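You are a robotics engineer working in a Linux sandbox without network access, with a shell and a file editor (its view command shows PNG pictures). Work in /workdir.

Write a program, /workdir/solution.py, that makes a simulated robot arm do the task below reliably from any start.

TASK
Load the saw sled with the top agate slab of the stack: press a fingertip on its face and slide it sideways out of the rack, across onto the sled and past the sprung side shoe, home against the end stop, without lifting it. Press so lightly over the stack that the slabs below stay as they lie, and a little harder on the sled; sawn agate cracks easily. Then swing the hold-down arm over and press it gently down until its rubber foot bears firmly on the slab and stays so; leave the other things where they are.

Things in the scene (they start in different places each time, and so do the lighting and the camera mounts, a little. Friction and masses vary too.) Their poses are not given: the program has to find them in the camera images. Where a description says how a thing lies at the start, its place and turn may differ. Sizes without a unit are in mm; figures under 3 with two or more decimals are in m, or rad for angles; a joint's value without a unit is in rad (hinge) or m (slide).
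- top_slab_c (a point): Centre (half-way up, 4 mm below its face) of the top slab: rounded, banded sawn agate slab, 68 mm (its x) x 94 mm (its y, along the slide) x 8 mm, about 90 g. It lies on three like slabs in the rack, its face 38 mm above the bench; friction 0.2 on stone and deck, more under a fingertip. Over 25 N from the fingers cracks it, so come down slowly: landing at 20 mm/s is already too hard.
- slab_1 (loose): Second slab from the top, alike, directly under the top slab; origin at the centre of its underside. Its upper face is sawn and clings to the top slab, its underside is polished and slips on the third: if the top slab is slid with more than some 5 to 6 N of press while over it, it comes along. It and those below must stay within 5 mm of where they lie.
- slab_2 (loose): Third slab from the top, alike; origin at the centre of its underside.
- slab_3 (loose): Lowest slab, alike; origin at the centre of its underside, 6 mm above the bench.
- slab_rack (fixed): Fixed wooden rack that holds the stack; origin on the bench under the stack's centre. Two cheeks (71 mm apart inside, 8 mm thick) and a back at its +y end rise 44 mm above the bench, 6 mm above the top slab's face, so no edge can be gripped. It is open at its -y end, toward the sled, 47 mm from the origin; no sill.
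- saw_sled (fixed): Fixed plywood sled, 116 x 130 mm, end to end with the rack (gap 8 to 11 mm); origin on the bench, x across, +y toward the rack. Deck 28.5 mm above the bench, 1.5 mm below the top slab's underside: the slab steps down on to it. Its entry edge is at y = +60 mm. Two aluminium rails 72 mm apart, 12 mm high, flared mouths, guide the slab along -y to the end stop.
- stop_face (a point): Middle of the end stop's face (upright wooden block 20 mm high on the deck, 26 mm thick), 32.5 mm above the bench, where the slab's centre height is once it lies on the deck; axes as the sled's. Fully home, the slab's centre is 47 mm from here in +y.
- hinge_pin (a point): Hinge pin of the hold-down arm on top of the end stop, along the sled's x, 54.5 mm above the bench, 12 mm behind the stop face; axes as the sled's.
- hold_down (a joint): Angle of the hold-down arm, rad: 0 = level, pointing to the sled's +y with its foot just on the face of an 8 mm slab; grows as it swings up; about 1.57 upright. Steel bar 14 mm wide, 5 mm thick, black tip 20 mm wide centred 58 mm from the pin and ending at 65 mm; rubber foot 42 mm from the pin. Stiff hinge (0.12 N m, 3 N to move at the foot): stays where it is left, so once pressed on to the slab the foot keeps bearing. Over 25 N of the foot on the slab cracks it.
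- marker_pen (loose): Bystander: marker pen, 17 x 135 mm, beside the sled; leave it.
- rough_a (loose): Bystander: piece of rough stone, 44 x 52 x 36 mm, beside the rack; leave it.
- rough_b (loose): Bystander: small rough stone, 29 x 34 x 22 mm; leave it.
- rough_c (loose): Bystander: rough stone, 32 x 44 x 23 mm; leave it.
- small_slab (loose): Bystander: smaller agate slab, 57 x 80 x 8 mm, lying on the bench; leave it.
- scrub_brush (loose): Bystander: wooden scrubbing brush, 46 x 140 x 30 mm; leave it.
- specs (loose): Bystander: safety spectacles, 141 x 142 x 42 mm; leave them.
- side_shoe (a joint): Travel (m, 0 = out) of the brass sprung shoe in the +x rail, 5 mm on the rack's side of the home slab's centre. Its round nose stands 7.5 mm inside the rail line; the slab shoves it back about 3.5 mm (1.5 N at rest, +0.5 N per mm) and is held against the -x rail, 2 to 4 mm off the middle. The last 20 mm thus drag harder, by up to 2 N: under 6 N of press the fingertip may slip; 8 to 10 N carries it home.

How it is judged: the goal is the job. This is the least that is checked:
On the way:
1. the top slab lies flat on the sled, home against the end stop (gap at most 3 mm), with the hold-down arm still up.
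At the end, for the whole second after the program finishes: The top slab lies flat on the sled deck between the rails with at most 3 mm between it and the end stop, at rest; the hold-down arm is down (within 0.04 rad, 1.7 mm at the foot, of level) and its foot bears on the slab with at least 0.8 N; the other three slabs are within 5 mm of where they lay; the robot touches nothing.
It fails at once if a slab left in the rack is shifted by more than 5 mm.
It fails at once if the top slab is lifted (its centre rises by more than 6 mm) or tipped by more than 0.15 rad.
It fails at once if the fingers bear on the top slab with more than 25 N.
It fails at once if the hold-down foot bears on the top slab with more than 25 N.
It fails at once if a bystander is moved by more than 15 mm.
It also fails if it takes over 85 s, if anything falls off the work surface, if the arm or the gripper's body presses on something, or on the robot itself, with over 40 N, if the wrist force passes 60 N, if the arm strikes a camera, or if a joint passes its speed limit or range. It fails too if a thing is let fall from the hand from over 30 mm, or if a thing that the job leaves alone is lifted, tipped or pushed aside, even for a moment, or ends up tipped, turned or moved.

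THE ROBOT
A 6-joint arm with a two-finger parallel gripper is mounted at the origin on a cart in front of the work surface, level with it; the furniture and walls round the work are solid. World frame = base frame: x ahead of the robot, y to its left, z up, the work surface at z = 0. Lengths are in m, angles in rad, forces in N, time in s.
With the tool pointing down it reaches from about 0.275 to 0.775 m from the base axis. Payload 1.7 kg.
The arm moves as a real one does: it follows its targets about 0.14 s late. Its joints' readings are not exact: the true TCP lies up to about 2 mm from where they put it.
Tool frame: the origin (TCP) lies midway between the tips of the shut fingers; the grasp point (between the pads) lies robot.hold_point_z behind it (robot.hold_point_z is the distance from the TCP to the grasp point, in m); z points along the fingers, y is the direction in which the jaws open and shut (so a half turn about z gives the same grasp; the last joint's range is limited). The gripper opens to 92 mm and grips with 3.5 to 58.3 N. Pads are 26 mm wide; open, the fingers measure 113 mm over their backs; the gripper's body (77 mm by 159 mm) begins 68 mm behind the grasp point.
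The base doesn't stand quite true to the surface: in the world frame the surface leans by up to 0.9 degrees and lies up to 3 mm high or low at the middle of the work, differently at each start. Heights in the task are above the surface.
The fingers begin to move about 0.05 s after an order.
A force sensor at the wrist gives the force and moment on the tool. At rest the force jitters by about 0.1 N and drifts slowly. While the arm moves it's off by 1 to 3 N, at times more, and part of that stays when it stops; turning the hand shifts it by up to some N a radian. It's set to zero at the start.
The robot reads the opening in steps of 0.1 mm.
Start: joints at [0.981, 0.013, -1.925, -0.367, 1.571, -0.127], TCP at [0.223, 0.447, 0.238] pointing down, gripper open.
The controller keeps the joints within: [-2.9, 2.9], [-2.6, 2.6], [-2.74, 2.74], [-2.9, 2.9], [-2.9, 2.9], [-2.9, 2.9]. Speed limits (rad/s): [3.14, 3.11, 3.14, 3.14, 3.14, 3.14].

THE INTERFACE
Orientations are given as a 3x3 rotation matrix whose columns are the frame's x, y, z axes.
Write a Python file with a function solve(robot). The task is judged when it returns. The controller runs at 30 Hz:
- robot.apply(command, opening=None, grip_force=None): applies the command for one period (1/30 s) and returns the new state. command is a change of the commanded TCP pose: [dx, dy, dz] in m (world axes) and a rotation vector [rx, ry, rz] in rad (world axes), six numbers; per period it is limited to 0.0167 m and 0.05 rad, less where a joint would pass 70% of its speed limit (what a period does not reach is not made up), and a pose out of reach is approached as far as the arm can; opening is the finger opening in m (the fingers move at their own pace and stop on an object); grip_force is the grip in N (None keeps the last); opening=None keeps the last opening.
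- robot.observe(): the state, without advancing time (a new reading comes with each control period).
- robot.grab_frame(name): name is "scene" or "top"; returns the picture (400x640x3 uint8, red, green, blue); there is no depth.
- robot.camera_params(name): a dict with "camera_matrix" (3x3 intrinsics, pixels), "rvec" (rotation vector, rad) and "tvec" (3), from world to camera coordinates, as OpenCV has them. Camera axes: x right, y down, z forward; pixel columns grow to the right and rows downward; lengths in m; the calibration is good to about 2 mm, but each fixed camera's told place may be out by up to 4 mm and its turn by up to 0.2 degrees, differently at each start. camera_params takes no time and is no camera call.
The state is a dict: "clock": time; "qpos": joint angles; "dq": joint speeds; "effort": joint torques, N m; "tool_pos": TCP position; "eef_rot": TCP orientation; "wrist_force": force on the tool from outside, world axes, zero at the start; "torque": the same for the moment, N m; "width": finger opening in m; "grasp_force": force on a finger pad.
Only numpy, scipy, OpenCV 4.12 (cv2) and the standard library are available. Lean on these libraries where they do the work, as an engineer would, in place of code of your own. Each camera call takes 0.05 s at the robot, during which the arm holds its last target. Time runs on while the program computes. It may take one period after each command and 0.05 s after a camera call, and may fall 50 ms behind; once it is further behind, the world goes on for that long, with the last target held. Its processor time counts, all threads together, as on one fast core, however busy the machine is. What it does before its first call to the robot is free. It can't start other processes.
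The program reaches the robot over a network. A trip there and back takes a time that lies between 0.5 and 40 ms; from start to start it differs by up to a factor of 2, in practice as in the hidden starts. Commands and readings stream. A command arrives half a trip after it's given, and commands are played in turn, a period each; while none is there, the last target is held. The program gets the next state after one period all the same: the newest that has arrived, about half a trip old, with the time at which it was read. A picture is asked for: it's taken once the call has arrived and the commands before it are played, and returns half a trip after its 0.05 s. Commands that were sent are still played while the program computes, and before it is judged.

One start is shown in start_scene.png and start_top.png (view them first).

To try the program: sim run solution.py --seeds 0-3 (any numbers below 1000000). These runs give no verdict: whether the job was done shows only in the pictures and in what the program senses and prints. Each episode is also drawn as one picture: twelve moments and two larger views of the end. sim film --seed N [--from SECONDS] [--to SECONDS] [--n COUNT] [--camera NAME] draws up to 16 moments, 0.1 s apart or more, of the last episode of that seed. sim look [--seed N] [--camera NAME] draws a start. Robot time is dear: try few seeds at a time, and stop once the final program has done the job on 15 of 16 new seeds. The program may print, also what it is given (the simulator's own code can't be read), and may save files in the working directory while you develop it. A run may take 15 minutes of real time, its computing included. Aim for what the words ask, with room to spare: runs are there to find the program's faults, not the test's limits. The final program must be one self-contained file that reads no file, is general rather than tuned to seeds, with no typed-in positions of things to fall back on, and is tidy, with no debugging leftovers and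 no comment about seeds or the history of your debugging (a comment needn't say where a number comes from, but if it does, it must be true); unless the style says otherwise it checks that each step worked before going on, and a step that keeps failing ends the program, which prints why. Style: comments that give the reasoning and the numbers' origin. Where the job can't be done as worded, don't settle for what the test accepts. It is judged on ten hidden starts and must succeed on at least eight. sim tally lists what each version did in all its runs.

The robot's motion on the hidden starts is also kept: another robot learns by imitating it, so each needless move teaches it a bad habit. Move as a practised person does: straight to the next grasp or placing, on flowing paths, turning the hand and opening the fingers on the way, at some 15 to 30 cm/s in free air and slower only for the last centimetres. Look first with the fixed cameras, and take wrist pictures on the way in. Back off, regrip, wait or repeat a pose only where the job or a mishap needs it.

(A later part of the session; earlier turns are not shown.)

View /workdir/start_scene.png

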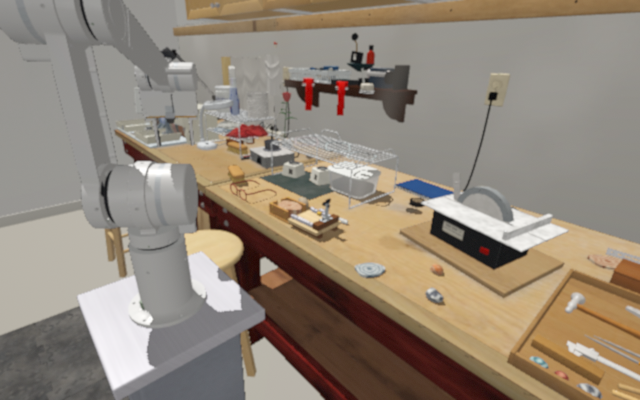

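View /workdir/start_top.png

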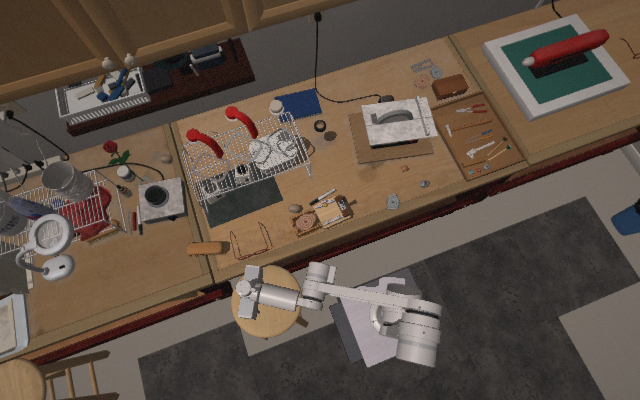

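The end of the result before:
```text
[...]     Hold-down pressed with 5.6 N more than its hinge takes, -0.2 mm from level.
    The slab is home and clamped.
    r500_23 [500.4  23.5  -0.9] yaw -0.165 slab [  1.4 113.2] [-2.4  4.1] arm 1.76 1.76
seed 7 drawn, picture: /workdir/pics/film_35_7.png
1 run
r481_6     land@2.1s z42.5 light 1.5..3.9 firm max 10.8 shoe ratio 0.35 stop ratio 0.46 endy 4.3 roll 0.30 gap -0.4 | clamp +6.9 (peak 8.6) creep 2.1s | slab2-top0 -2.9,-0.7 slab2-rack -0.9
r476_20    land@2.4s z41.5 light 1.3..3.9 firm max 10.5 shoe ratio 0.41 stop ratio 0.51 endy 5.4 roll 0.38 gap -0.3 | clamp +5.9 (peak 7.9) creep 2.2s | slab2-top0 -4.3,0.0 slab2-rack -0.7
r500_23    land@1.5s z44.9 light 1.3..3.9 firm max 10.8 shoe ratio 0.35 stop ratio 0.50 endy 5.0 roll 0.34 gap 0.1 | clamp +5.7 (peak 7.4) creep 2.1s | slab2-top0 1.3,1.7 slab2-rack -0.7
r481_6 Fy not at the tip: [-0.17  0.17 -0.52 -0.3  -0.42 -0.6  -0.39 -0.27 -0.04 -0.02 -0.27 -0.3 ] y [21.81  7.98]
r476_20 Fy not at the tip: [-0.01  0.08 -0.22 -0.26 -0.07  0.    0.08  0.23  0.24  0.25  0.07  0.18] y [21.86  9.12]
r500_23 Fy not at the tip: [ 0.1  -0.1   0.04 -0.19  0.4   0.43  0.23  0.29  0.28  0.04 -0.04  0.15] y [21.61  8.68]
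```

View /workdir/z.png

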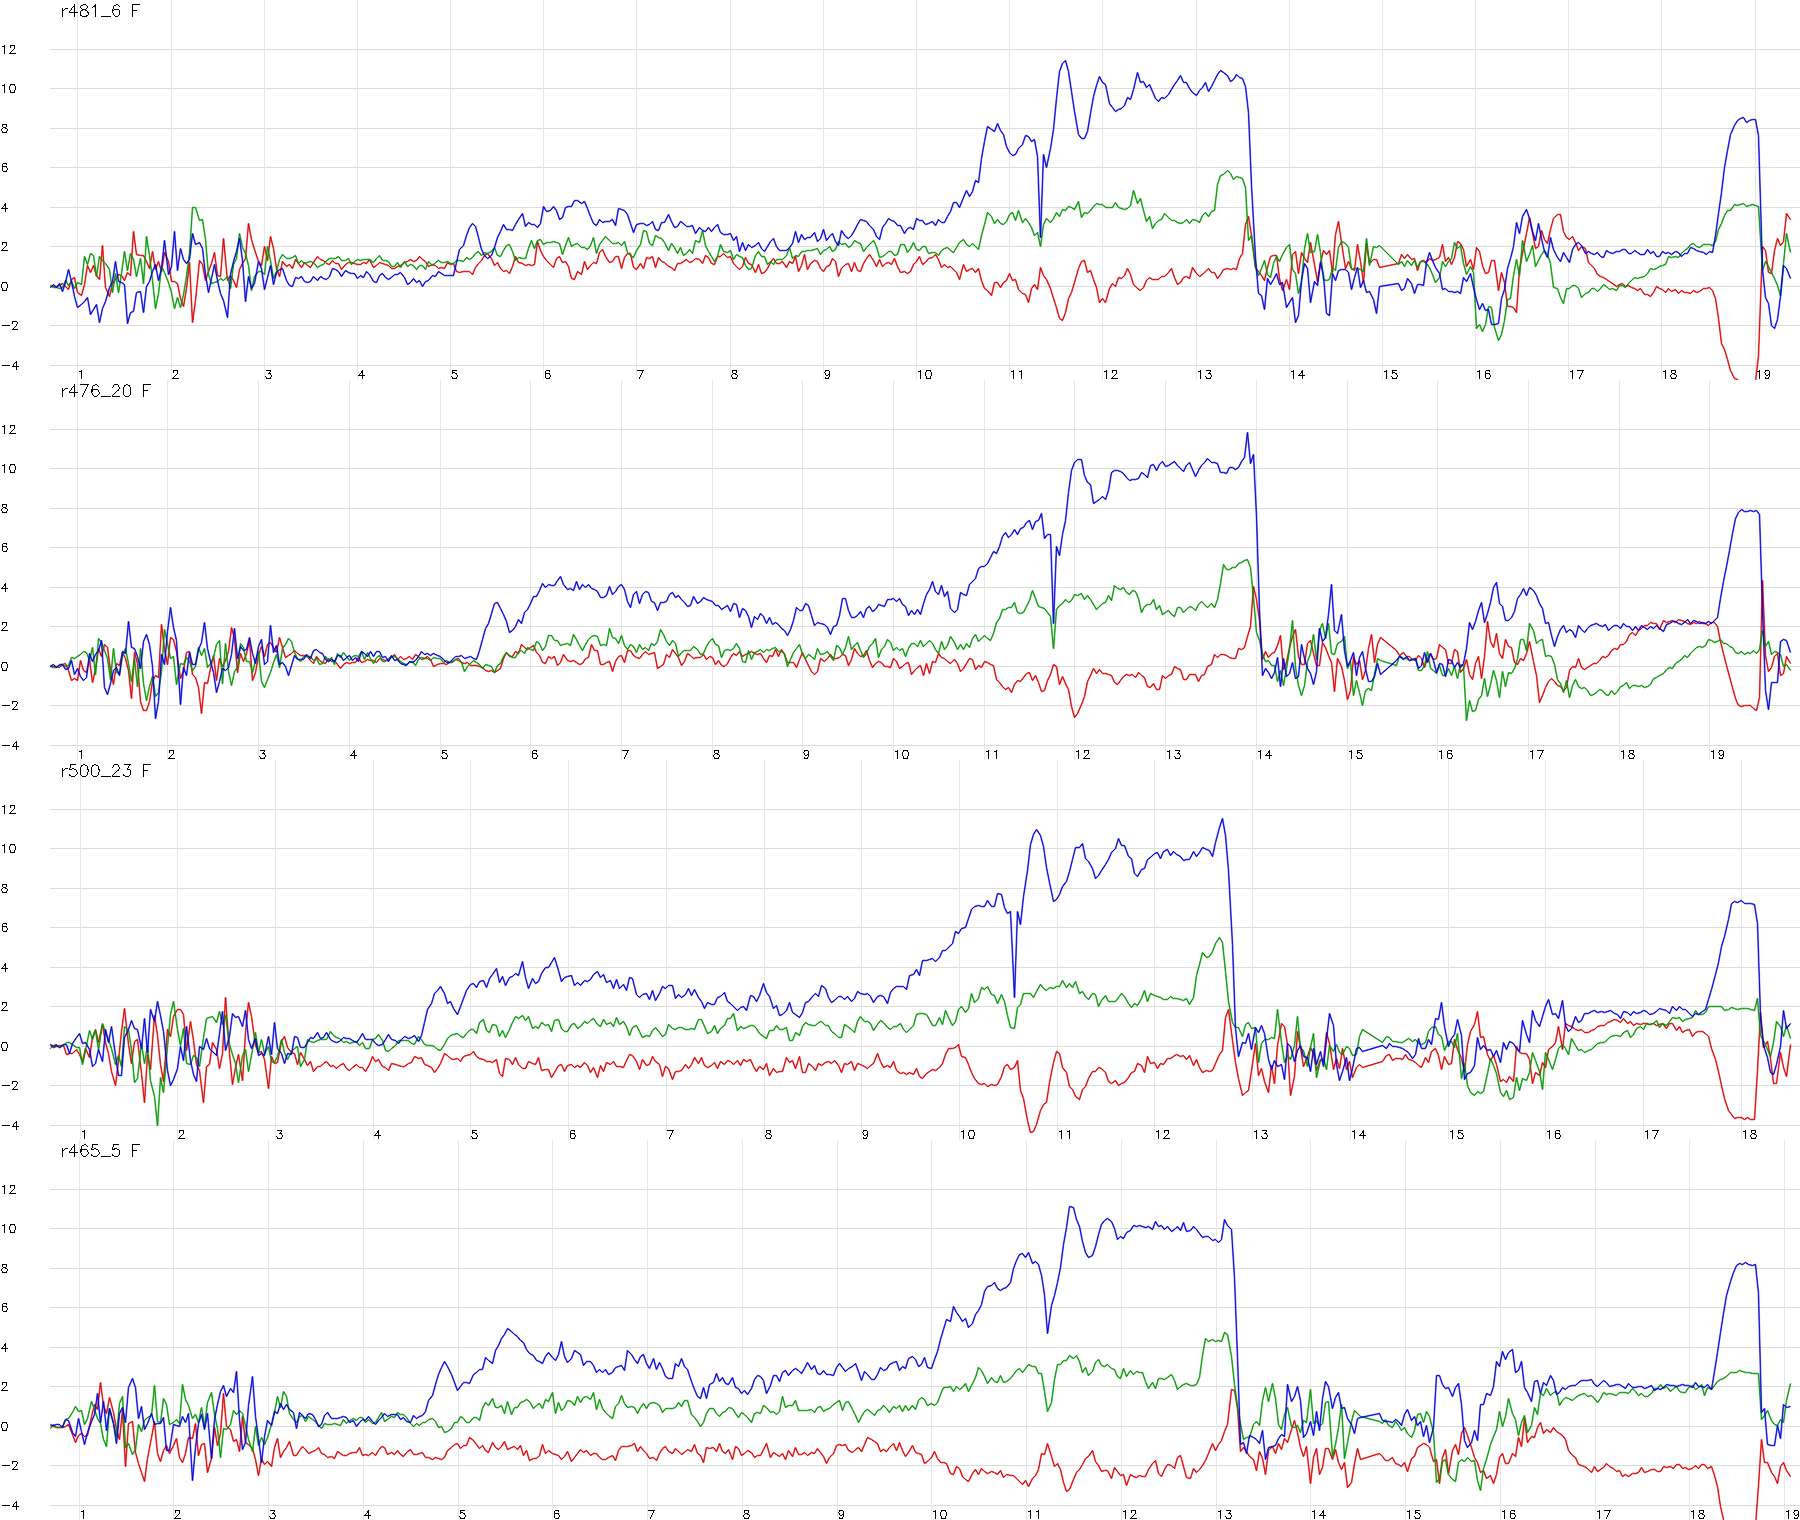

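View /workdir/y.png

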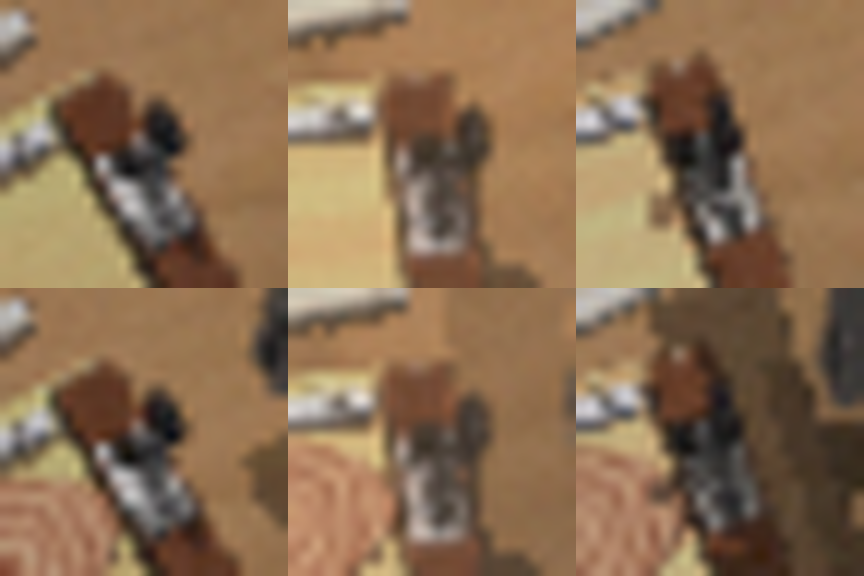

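```bash
cd /workdir; python3 -c "
import pickle,numpy as np
np.set_printoptions(precision=2,suppress=True)
L=pickle.load(open('logs/r476_20.pkl','rb'))[0];print(L[(L[:,0]>14.7)&(L[:,0]<14.95)][:,[0,6,7,10,11,12]])"; sim run solution.py --seeds 200-207 | grep -v -E "printed|drawn"
```

```text
[[ 14.73 -23.69 142.31   1.24   0.01   0.09]
 [ 14.77 -29.92 146.19   1.44   0.01   0.09]
 [ 14.8  -36.47 149.06   2.61   0.01   0.09]
 [ 14.83 -43.29 151.01   4.16  -0.01   0.09]
 [ 14.87 -50.16 152.04   1.78  -0.02   0.08]
 [ 14.9  -57.   152.27   1.65  -0.02   0.06]
 [ 14.93 -63.71 151.77   2.62  -0.02   0.06]]
seed 200: ran (21.27 s, 0.59 s of it while the program computed)
  peaks (forces smoothed over 0.04 s; joint_speed as a share of its limit): {'wrist_N': 13.04, 'joint_speed': 0.41}
    Slab -0.9 mm from the end stop; the next slab 2.1 mm from the rack's middle.
    Hold-down pressed with 4.8 N more than its hinge takes, -0.1 mm from level.
    The slab is home and clamped.
seed 201: ran (20.9 s, 0.57 s of it while the program computed)
  peaks (forces smoothed over 0.04 s; joint_speed as a share of its limit): {'wrist_N': 12.37, 'joint_speed': 0.44}
    Slab -0.6 mm from the end stop; the next slab 1.4 mm from the rack's middle.
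    Hold-down pressed with 5.4 N more than its hinge takes, -0.1 mm from level.
    The slab is home and clamped.
seed 202: ran (20.9 s, 0.61 s of it while the program computed)
  peaks (forces smoothed over 0.04 s; joint_speed as a share of its limit): {'wrist_N': 11.85, 'joint_speed': 0.42}
    Slab -0.2 mm from the end stop; the next slab 1.9 mm from the rack's middle.
    Hold-down pressed with 5.6 N more than its hinge takes, -0.1 mm from level.
    The slab is home and clamped.
seed 203: ran (20.44 s, 0.58 s of it while the program computed)
  peaks (forces smoothed over 0.04 s; joint_speed as a share of its limit): {'wrist_N': 12.11, 'joint_speed': 0.51}
    Slab 0.1 mm from the end stop; the next slab 2.4 mm from the rack's middle.
    Hold-down pressed with 5.6 N more than its hinge takes, -0.3 mm from level.
    The slab is home and clamped.
seed 204: ran (20.43 s, 0.61 s of it while the program computed)
  peaks (forces smoothed over 0.04 s; joint_speed as a share of its limit): {'wrist_N': 11.36, 'joint_speed': 0.48}
    Slab -0.1 mm from the end stop; the next slab 2.1 mm from the rack's middle.
    Hold-down pressed with 5.9 N more than its hinge takes, -0.3 mm from level.
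    The slab is home and clamped.
seed 205: ran (21.52 s, 0.62 s of it while the program computed)
  peaks (forces smoothed over 0.04 s; joint_speed as a share of its limit): {'wrist_N': 11.69, 'joint_speed': 0.43}
    Slab -0.5 mm from the end stop; the next slab 2.4 mm from the rack's middle.
    Hold-down pressed with 5.9 N more than its hinge takes, -0.1 mm from level.
    The slab is home and clamped.
seed 206: ran (21.37 s, 0.6 s of it while the program computed)
  peaks (forces smoothed over 0.04 s; joint_speed as a share of its limit): {'wrist_N': 12.11, 'joint_speed': 0.51}
    Slab -0.8 mm from the end stop; the next slab 2.9 mm from the rack's middle.
    Hold-down pressed with 6.2 N more than its hinge takes, -0.2 mm from level.
    The slab is home and clamped.
seed 207: ran (19.91 s, 0.58 s of it while the program computed)
  peaks (forces smoothed over 0.04 s; joint_speed as a share of its limit): {'wrist_N': 11.58, 'joint_speed': 0.44}
    Slab 0.3 mm from the end stop; the next slab 0.8 mm from the rack's middle.
    Hold-down pressed with 6.2 N more than its hinge takes, -0.2 mm from level.
    The slab is home and clamped.
8 run
```

```bash
cd /workdir; sim run solution.py --seeds 208-215 | grep -v -E "printed|drawn"; sim tally | tail -12
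python3 -c "
import cv2,glob,numpy as np
ims=[]
for s in range(200,216):
    a=cv2.imread(sorted(glob.glob(f'pics/film_*_{s}.png'))[-1]);ims.append(cv2.resize(a[850:1000,810:1030],None,fx=2.2,fy=2.2,interpolation=cv2.INTER_CUBIC))
cv2.imwrite('y.png',np.vstack([np.hstack(ims[i:i+4]) for i in range(0,16,4)]))"
```

View /workdir/y.png

```text
seed 208: ran (21.0 s, 0.6 s of it while the program computed)
  peaks (forces smoothed over 0.04 s; joint_speed as a share of its limit): {'wrist_N': 10.83, 'joint_speed': 0.41}
    Slab 0.4 mm from the end stop; the next slab 2.6 mm from the rack's middle.
    Hold-down pressed with 5.9 N more than its hinge takes, -0.2 mm from level.
    The slab is home and clamped.
seed 209: ran (20.6 s, 0.53 s of it while the program computed)
  peaks (forces smoothed over 0.04 s; joint_speed as a share of its limit): {'wrist_N': 12.38, 'joint_speed': 0.54}
    Slab 0.1 mm from the end stop; the next slab 2.3 mm from the rack's middle.
    Hold-down pressed with 6.0 N more than its hinge takes, -0.6 mm from level.
    The slab is home and clamped.
seed 210: ran (21.81 s, 0.61 s of it while the program computed)
  peaks (forces smoothed over 0.04 s; joint_speed as a share of its limit): {'wrist_N': 11.89, 'joint_speed': 0.53}
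    Slab -1.6 mm from the end stop; the next slab 1.4 mm from the rack's middle.
    Hold-down pressed with 7.1 N more than its hinge takes, -0.4 mm from level.
    The slab is home and clamped.
seed 211: ran (20.27 s, 0.57 s of it while the program computed)
  peaks (forces smoothed over 0.04 s; joint_speed as a share of its limit): {'wrist_N': 11.95, 'joint_speed': 0.43}
    Slab -0.7 mm from the end stop; the next slab 3.1 mm from the rack's middle.
    Hold-down pressed with 5.7 N more than its hinge takes, -0.2 mm from level.
    The slab is home and clamped.
seed 212: ran (20.42 s, 0.62 s of it while the program computed)
  peaks (forces smoothed over 0.04 s; joint_speed as a share of its limit): {'wrist_N': 10.98, 'joint_speed': 0.38}
    Slab -1.3 mm from the end stop; the next slab 2.8 mm from the rack's middle.
    Hold-down pressed with 4.6 N more than its hinge takes, -0.1 mm from level.
    The slab is home and clamped.
seed 213: ran (20.27 s, 0.57 s of it while the program computed)
  peaks (forces smoothed over 0.04 s; joint_speed as a share of its limit): {'wrist_N': 12.59, 'joint_speed': 0.46}
    Slab 0.1 mm from the end stop; the next slab 1.8 mm from the rack's middle.
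    Hold-down pressed with 5.5 N more than its hinge takes, -0.3 mm from level.
    The slab is home and clamped.
seed 214: ran (19.72 s, 0.59 s of it while the program computed)
  peaks (forces smoothed over 0.04 s; joint_speed as a share of its limit): {'wrist_N': 11.77, 'joint_speed': 0.4}
    Slab 0.4 mm from the end stop; the next slab 1.8 mm from the rack's middle.
    Hold-down pressed with 5.5 N more than its hinge takes, -0.1 mm from level.
    The slab is home and clamped.
seed 215: ran (20.81 s, 0.62 s of it while the program computed)
  peaks (forces smoothed over 0.04 s; joint_speed as a share of its limit): {'wrist_N': 12.41, 'joint_speed': 0.49}
    Slab 0.1 mm from the end stop; the next slab 1.6 mm from the rack's middle.
    Hold-down pressed with 5.4 N more than its hinge takes, -0.3 mm from level.
    The slab is home and clamped.
8 run
version 1, grab.py: 2 runs, on seeds 0-1; peak wrist force 0 N, highest fall 0 mm, largest shift of a thing to be left alone 0 mm
version 2, grab.py: 10 runs, on seeds 2-11; peak wrist force 0 N, highest fall 0 mm, largest shift of a thing to be left alone 0 mm
version 3, exp.py: 1 runs, on seeds 0; peak wrist force 15 N, highest fall 0 mm, largest shift of a thing to be left alone 9 mm
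version 4, dev.py: 1 runs, on seeds 0; peak wrist force 20 N, highest fall 0 mm, largest shift of a thing to be left alone 0 mm
version 5, dev.py: 4 runs, on seeds 1-4; peak wrist force 14 N, highest fall 0 mm, largest shift of a thing to be left alone 0 mm
version 6, dev.py: 4 runs, on seeds 5-8; peak wrist force 12 N, highest fall 0 mm, largest shift of a thing to be left alone 0 mm
version 7, solution.py: 8 runs, on seeds 100-107; peak wrist force 12 N, highest fall 0 mm, largest shift of a thing to be left alone 0 mm
version 8, dev.py: 2 runs, on seeds 100,107; peak wrist force 12 N, highest fall 0 mm, largest shift of a thing to be left alone 0 mm
version 9, dev.py: 3 runs, on seeds 7,100,107; peak wrist force 12 N, highest fall 0 mm, largest shift of a thing to be left alone 0 mm
version 10, solution.py as it stands: 16 runs, on seeds 200-215; peak wrist force 13 N, highest fall 0 mm, largest shift of a thing to be left alone 0 mm
```

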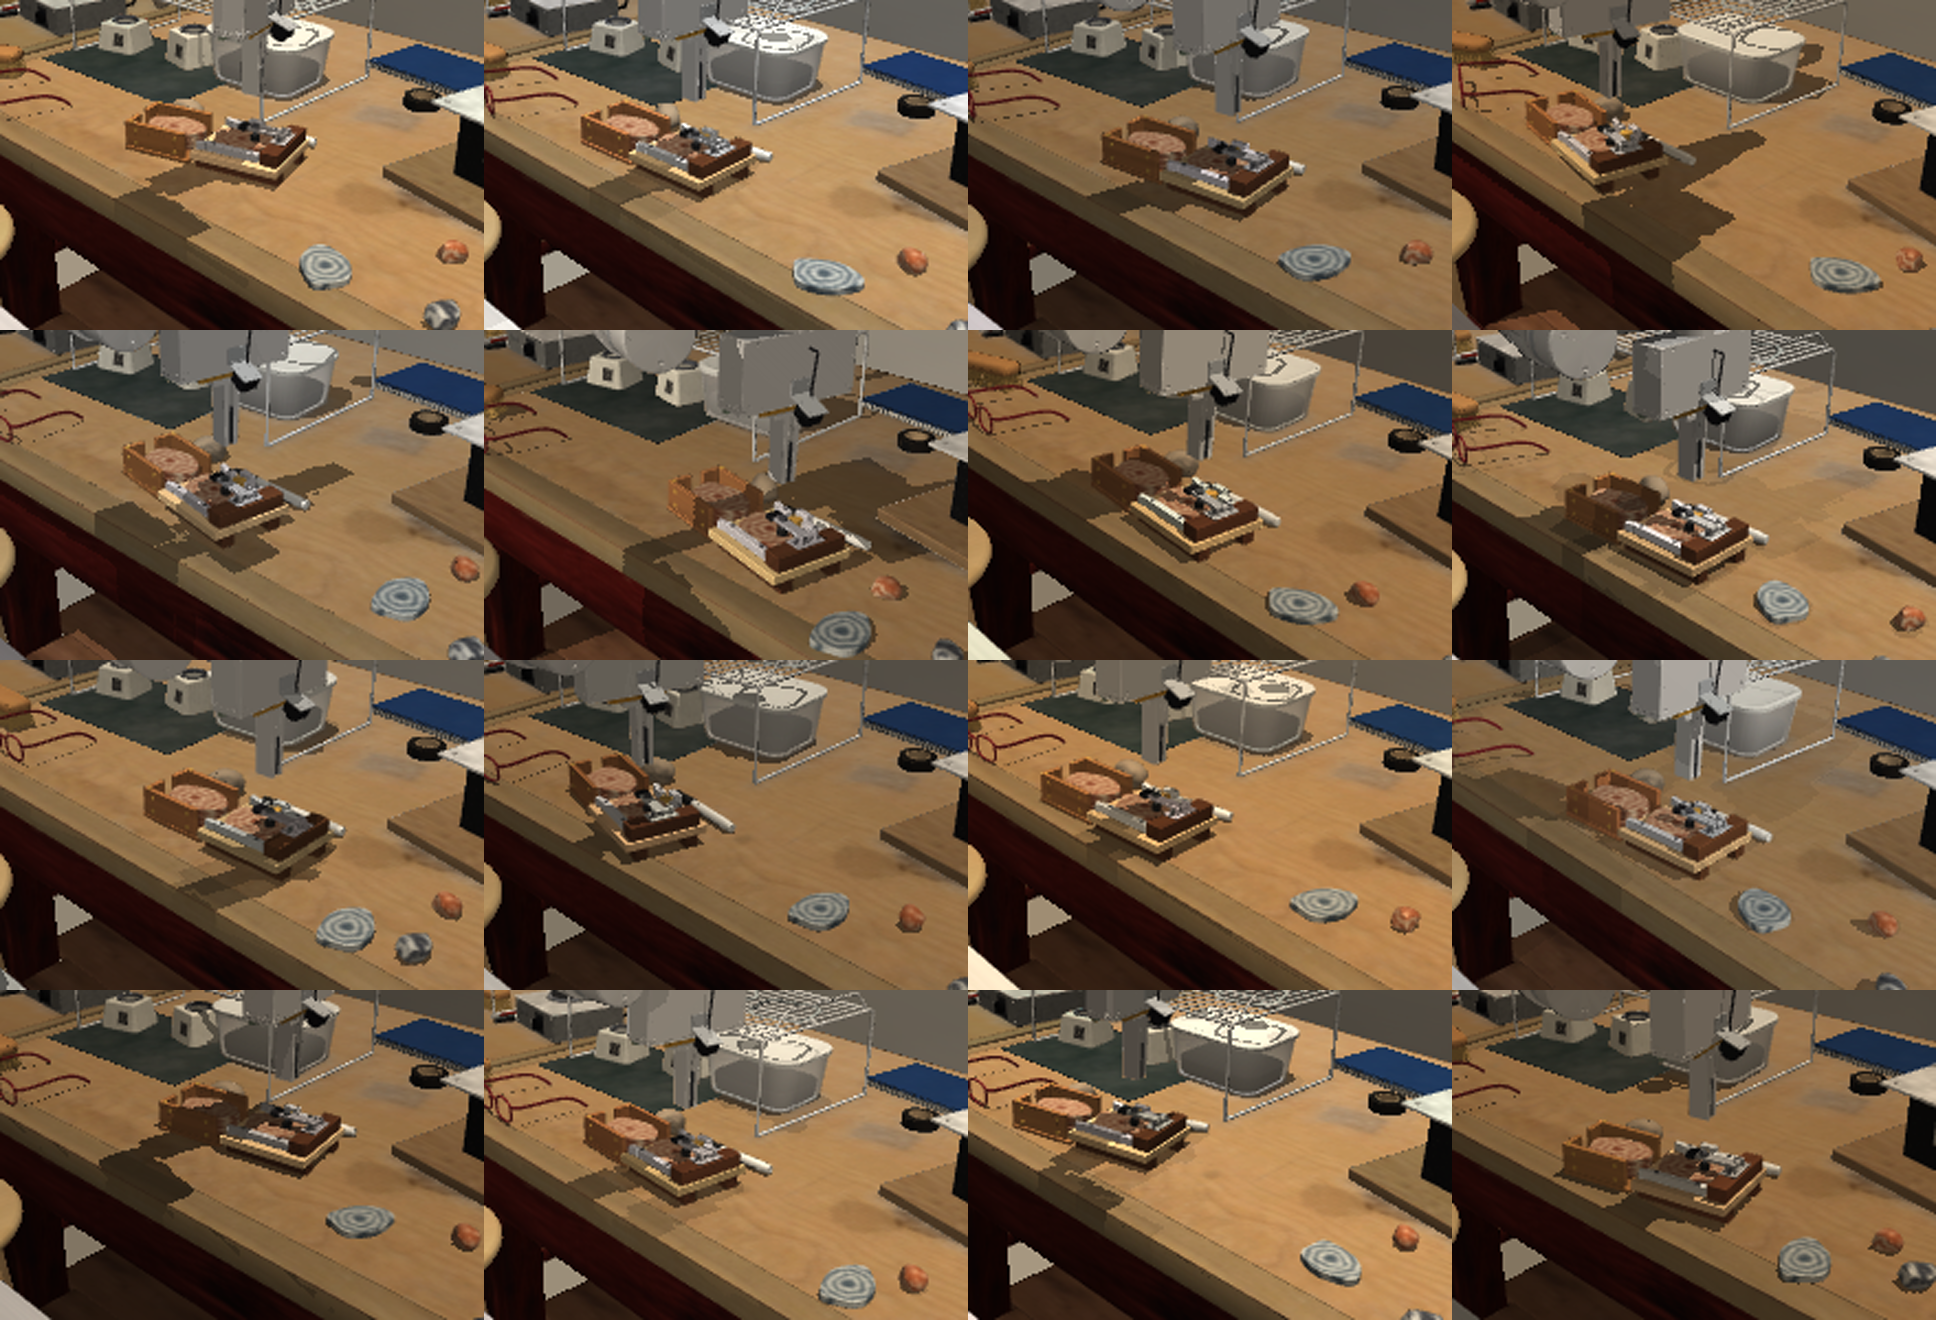

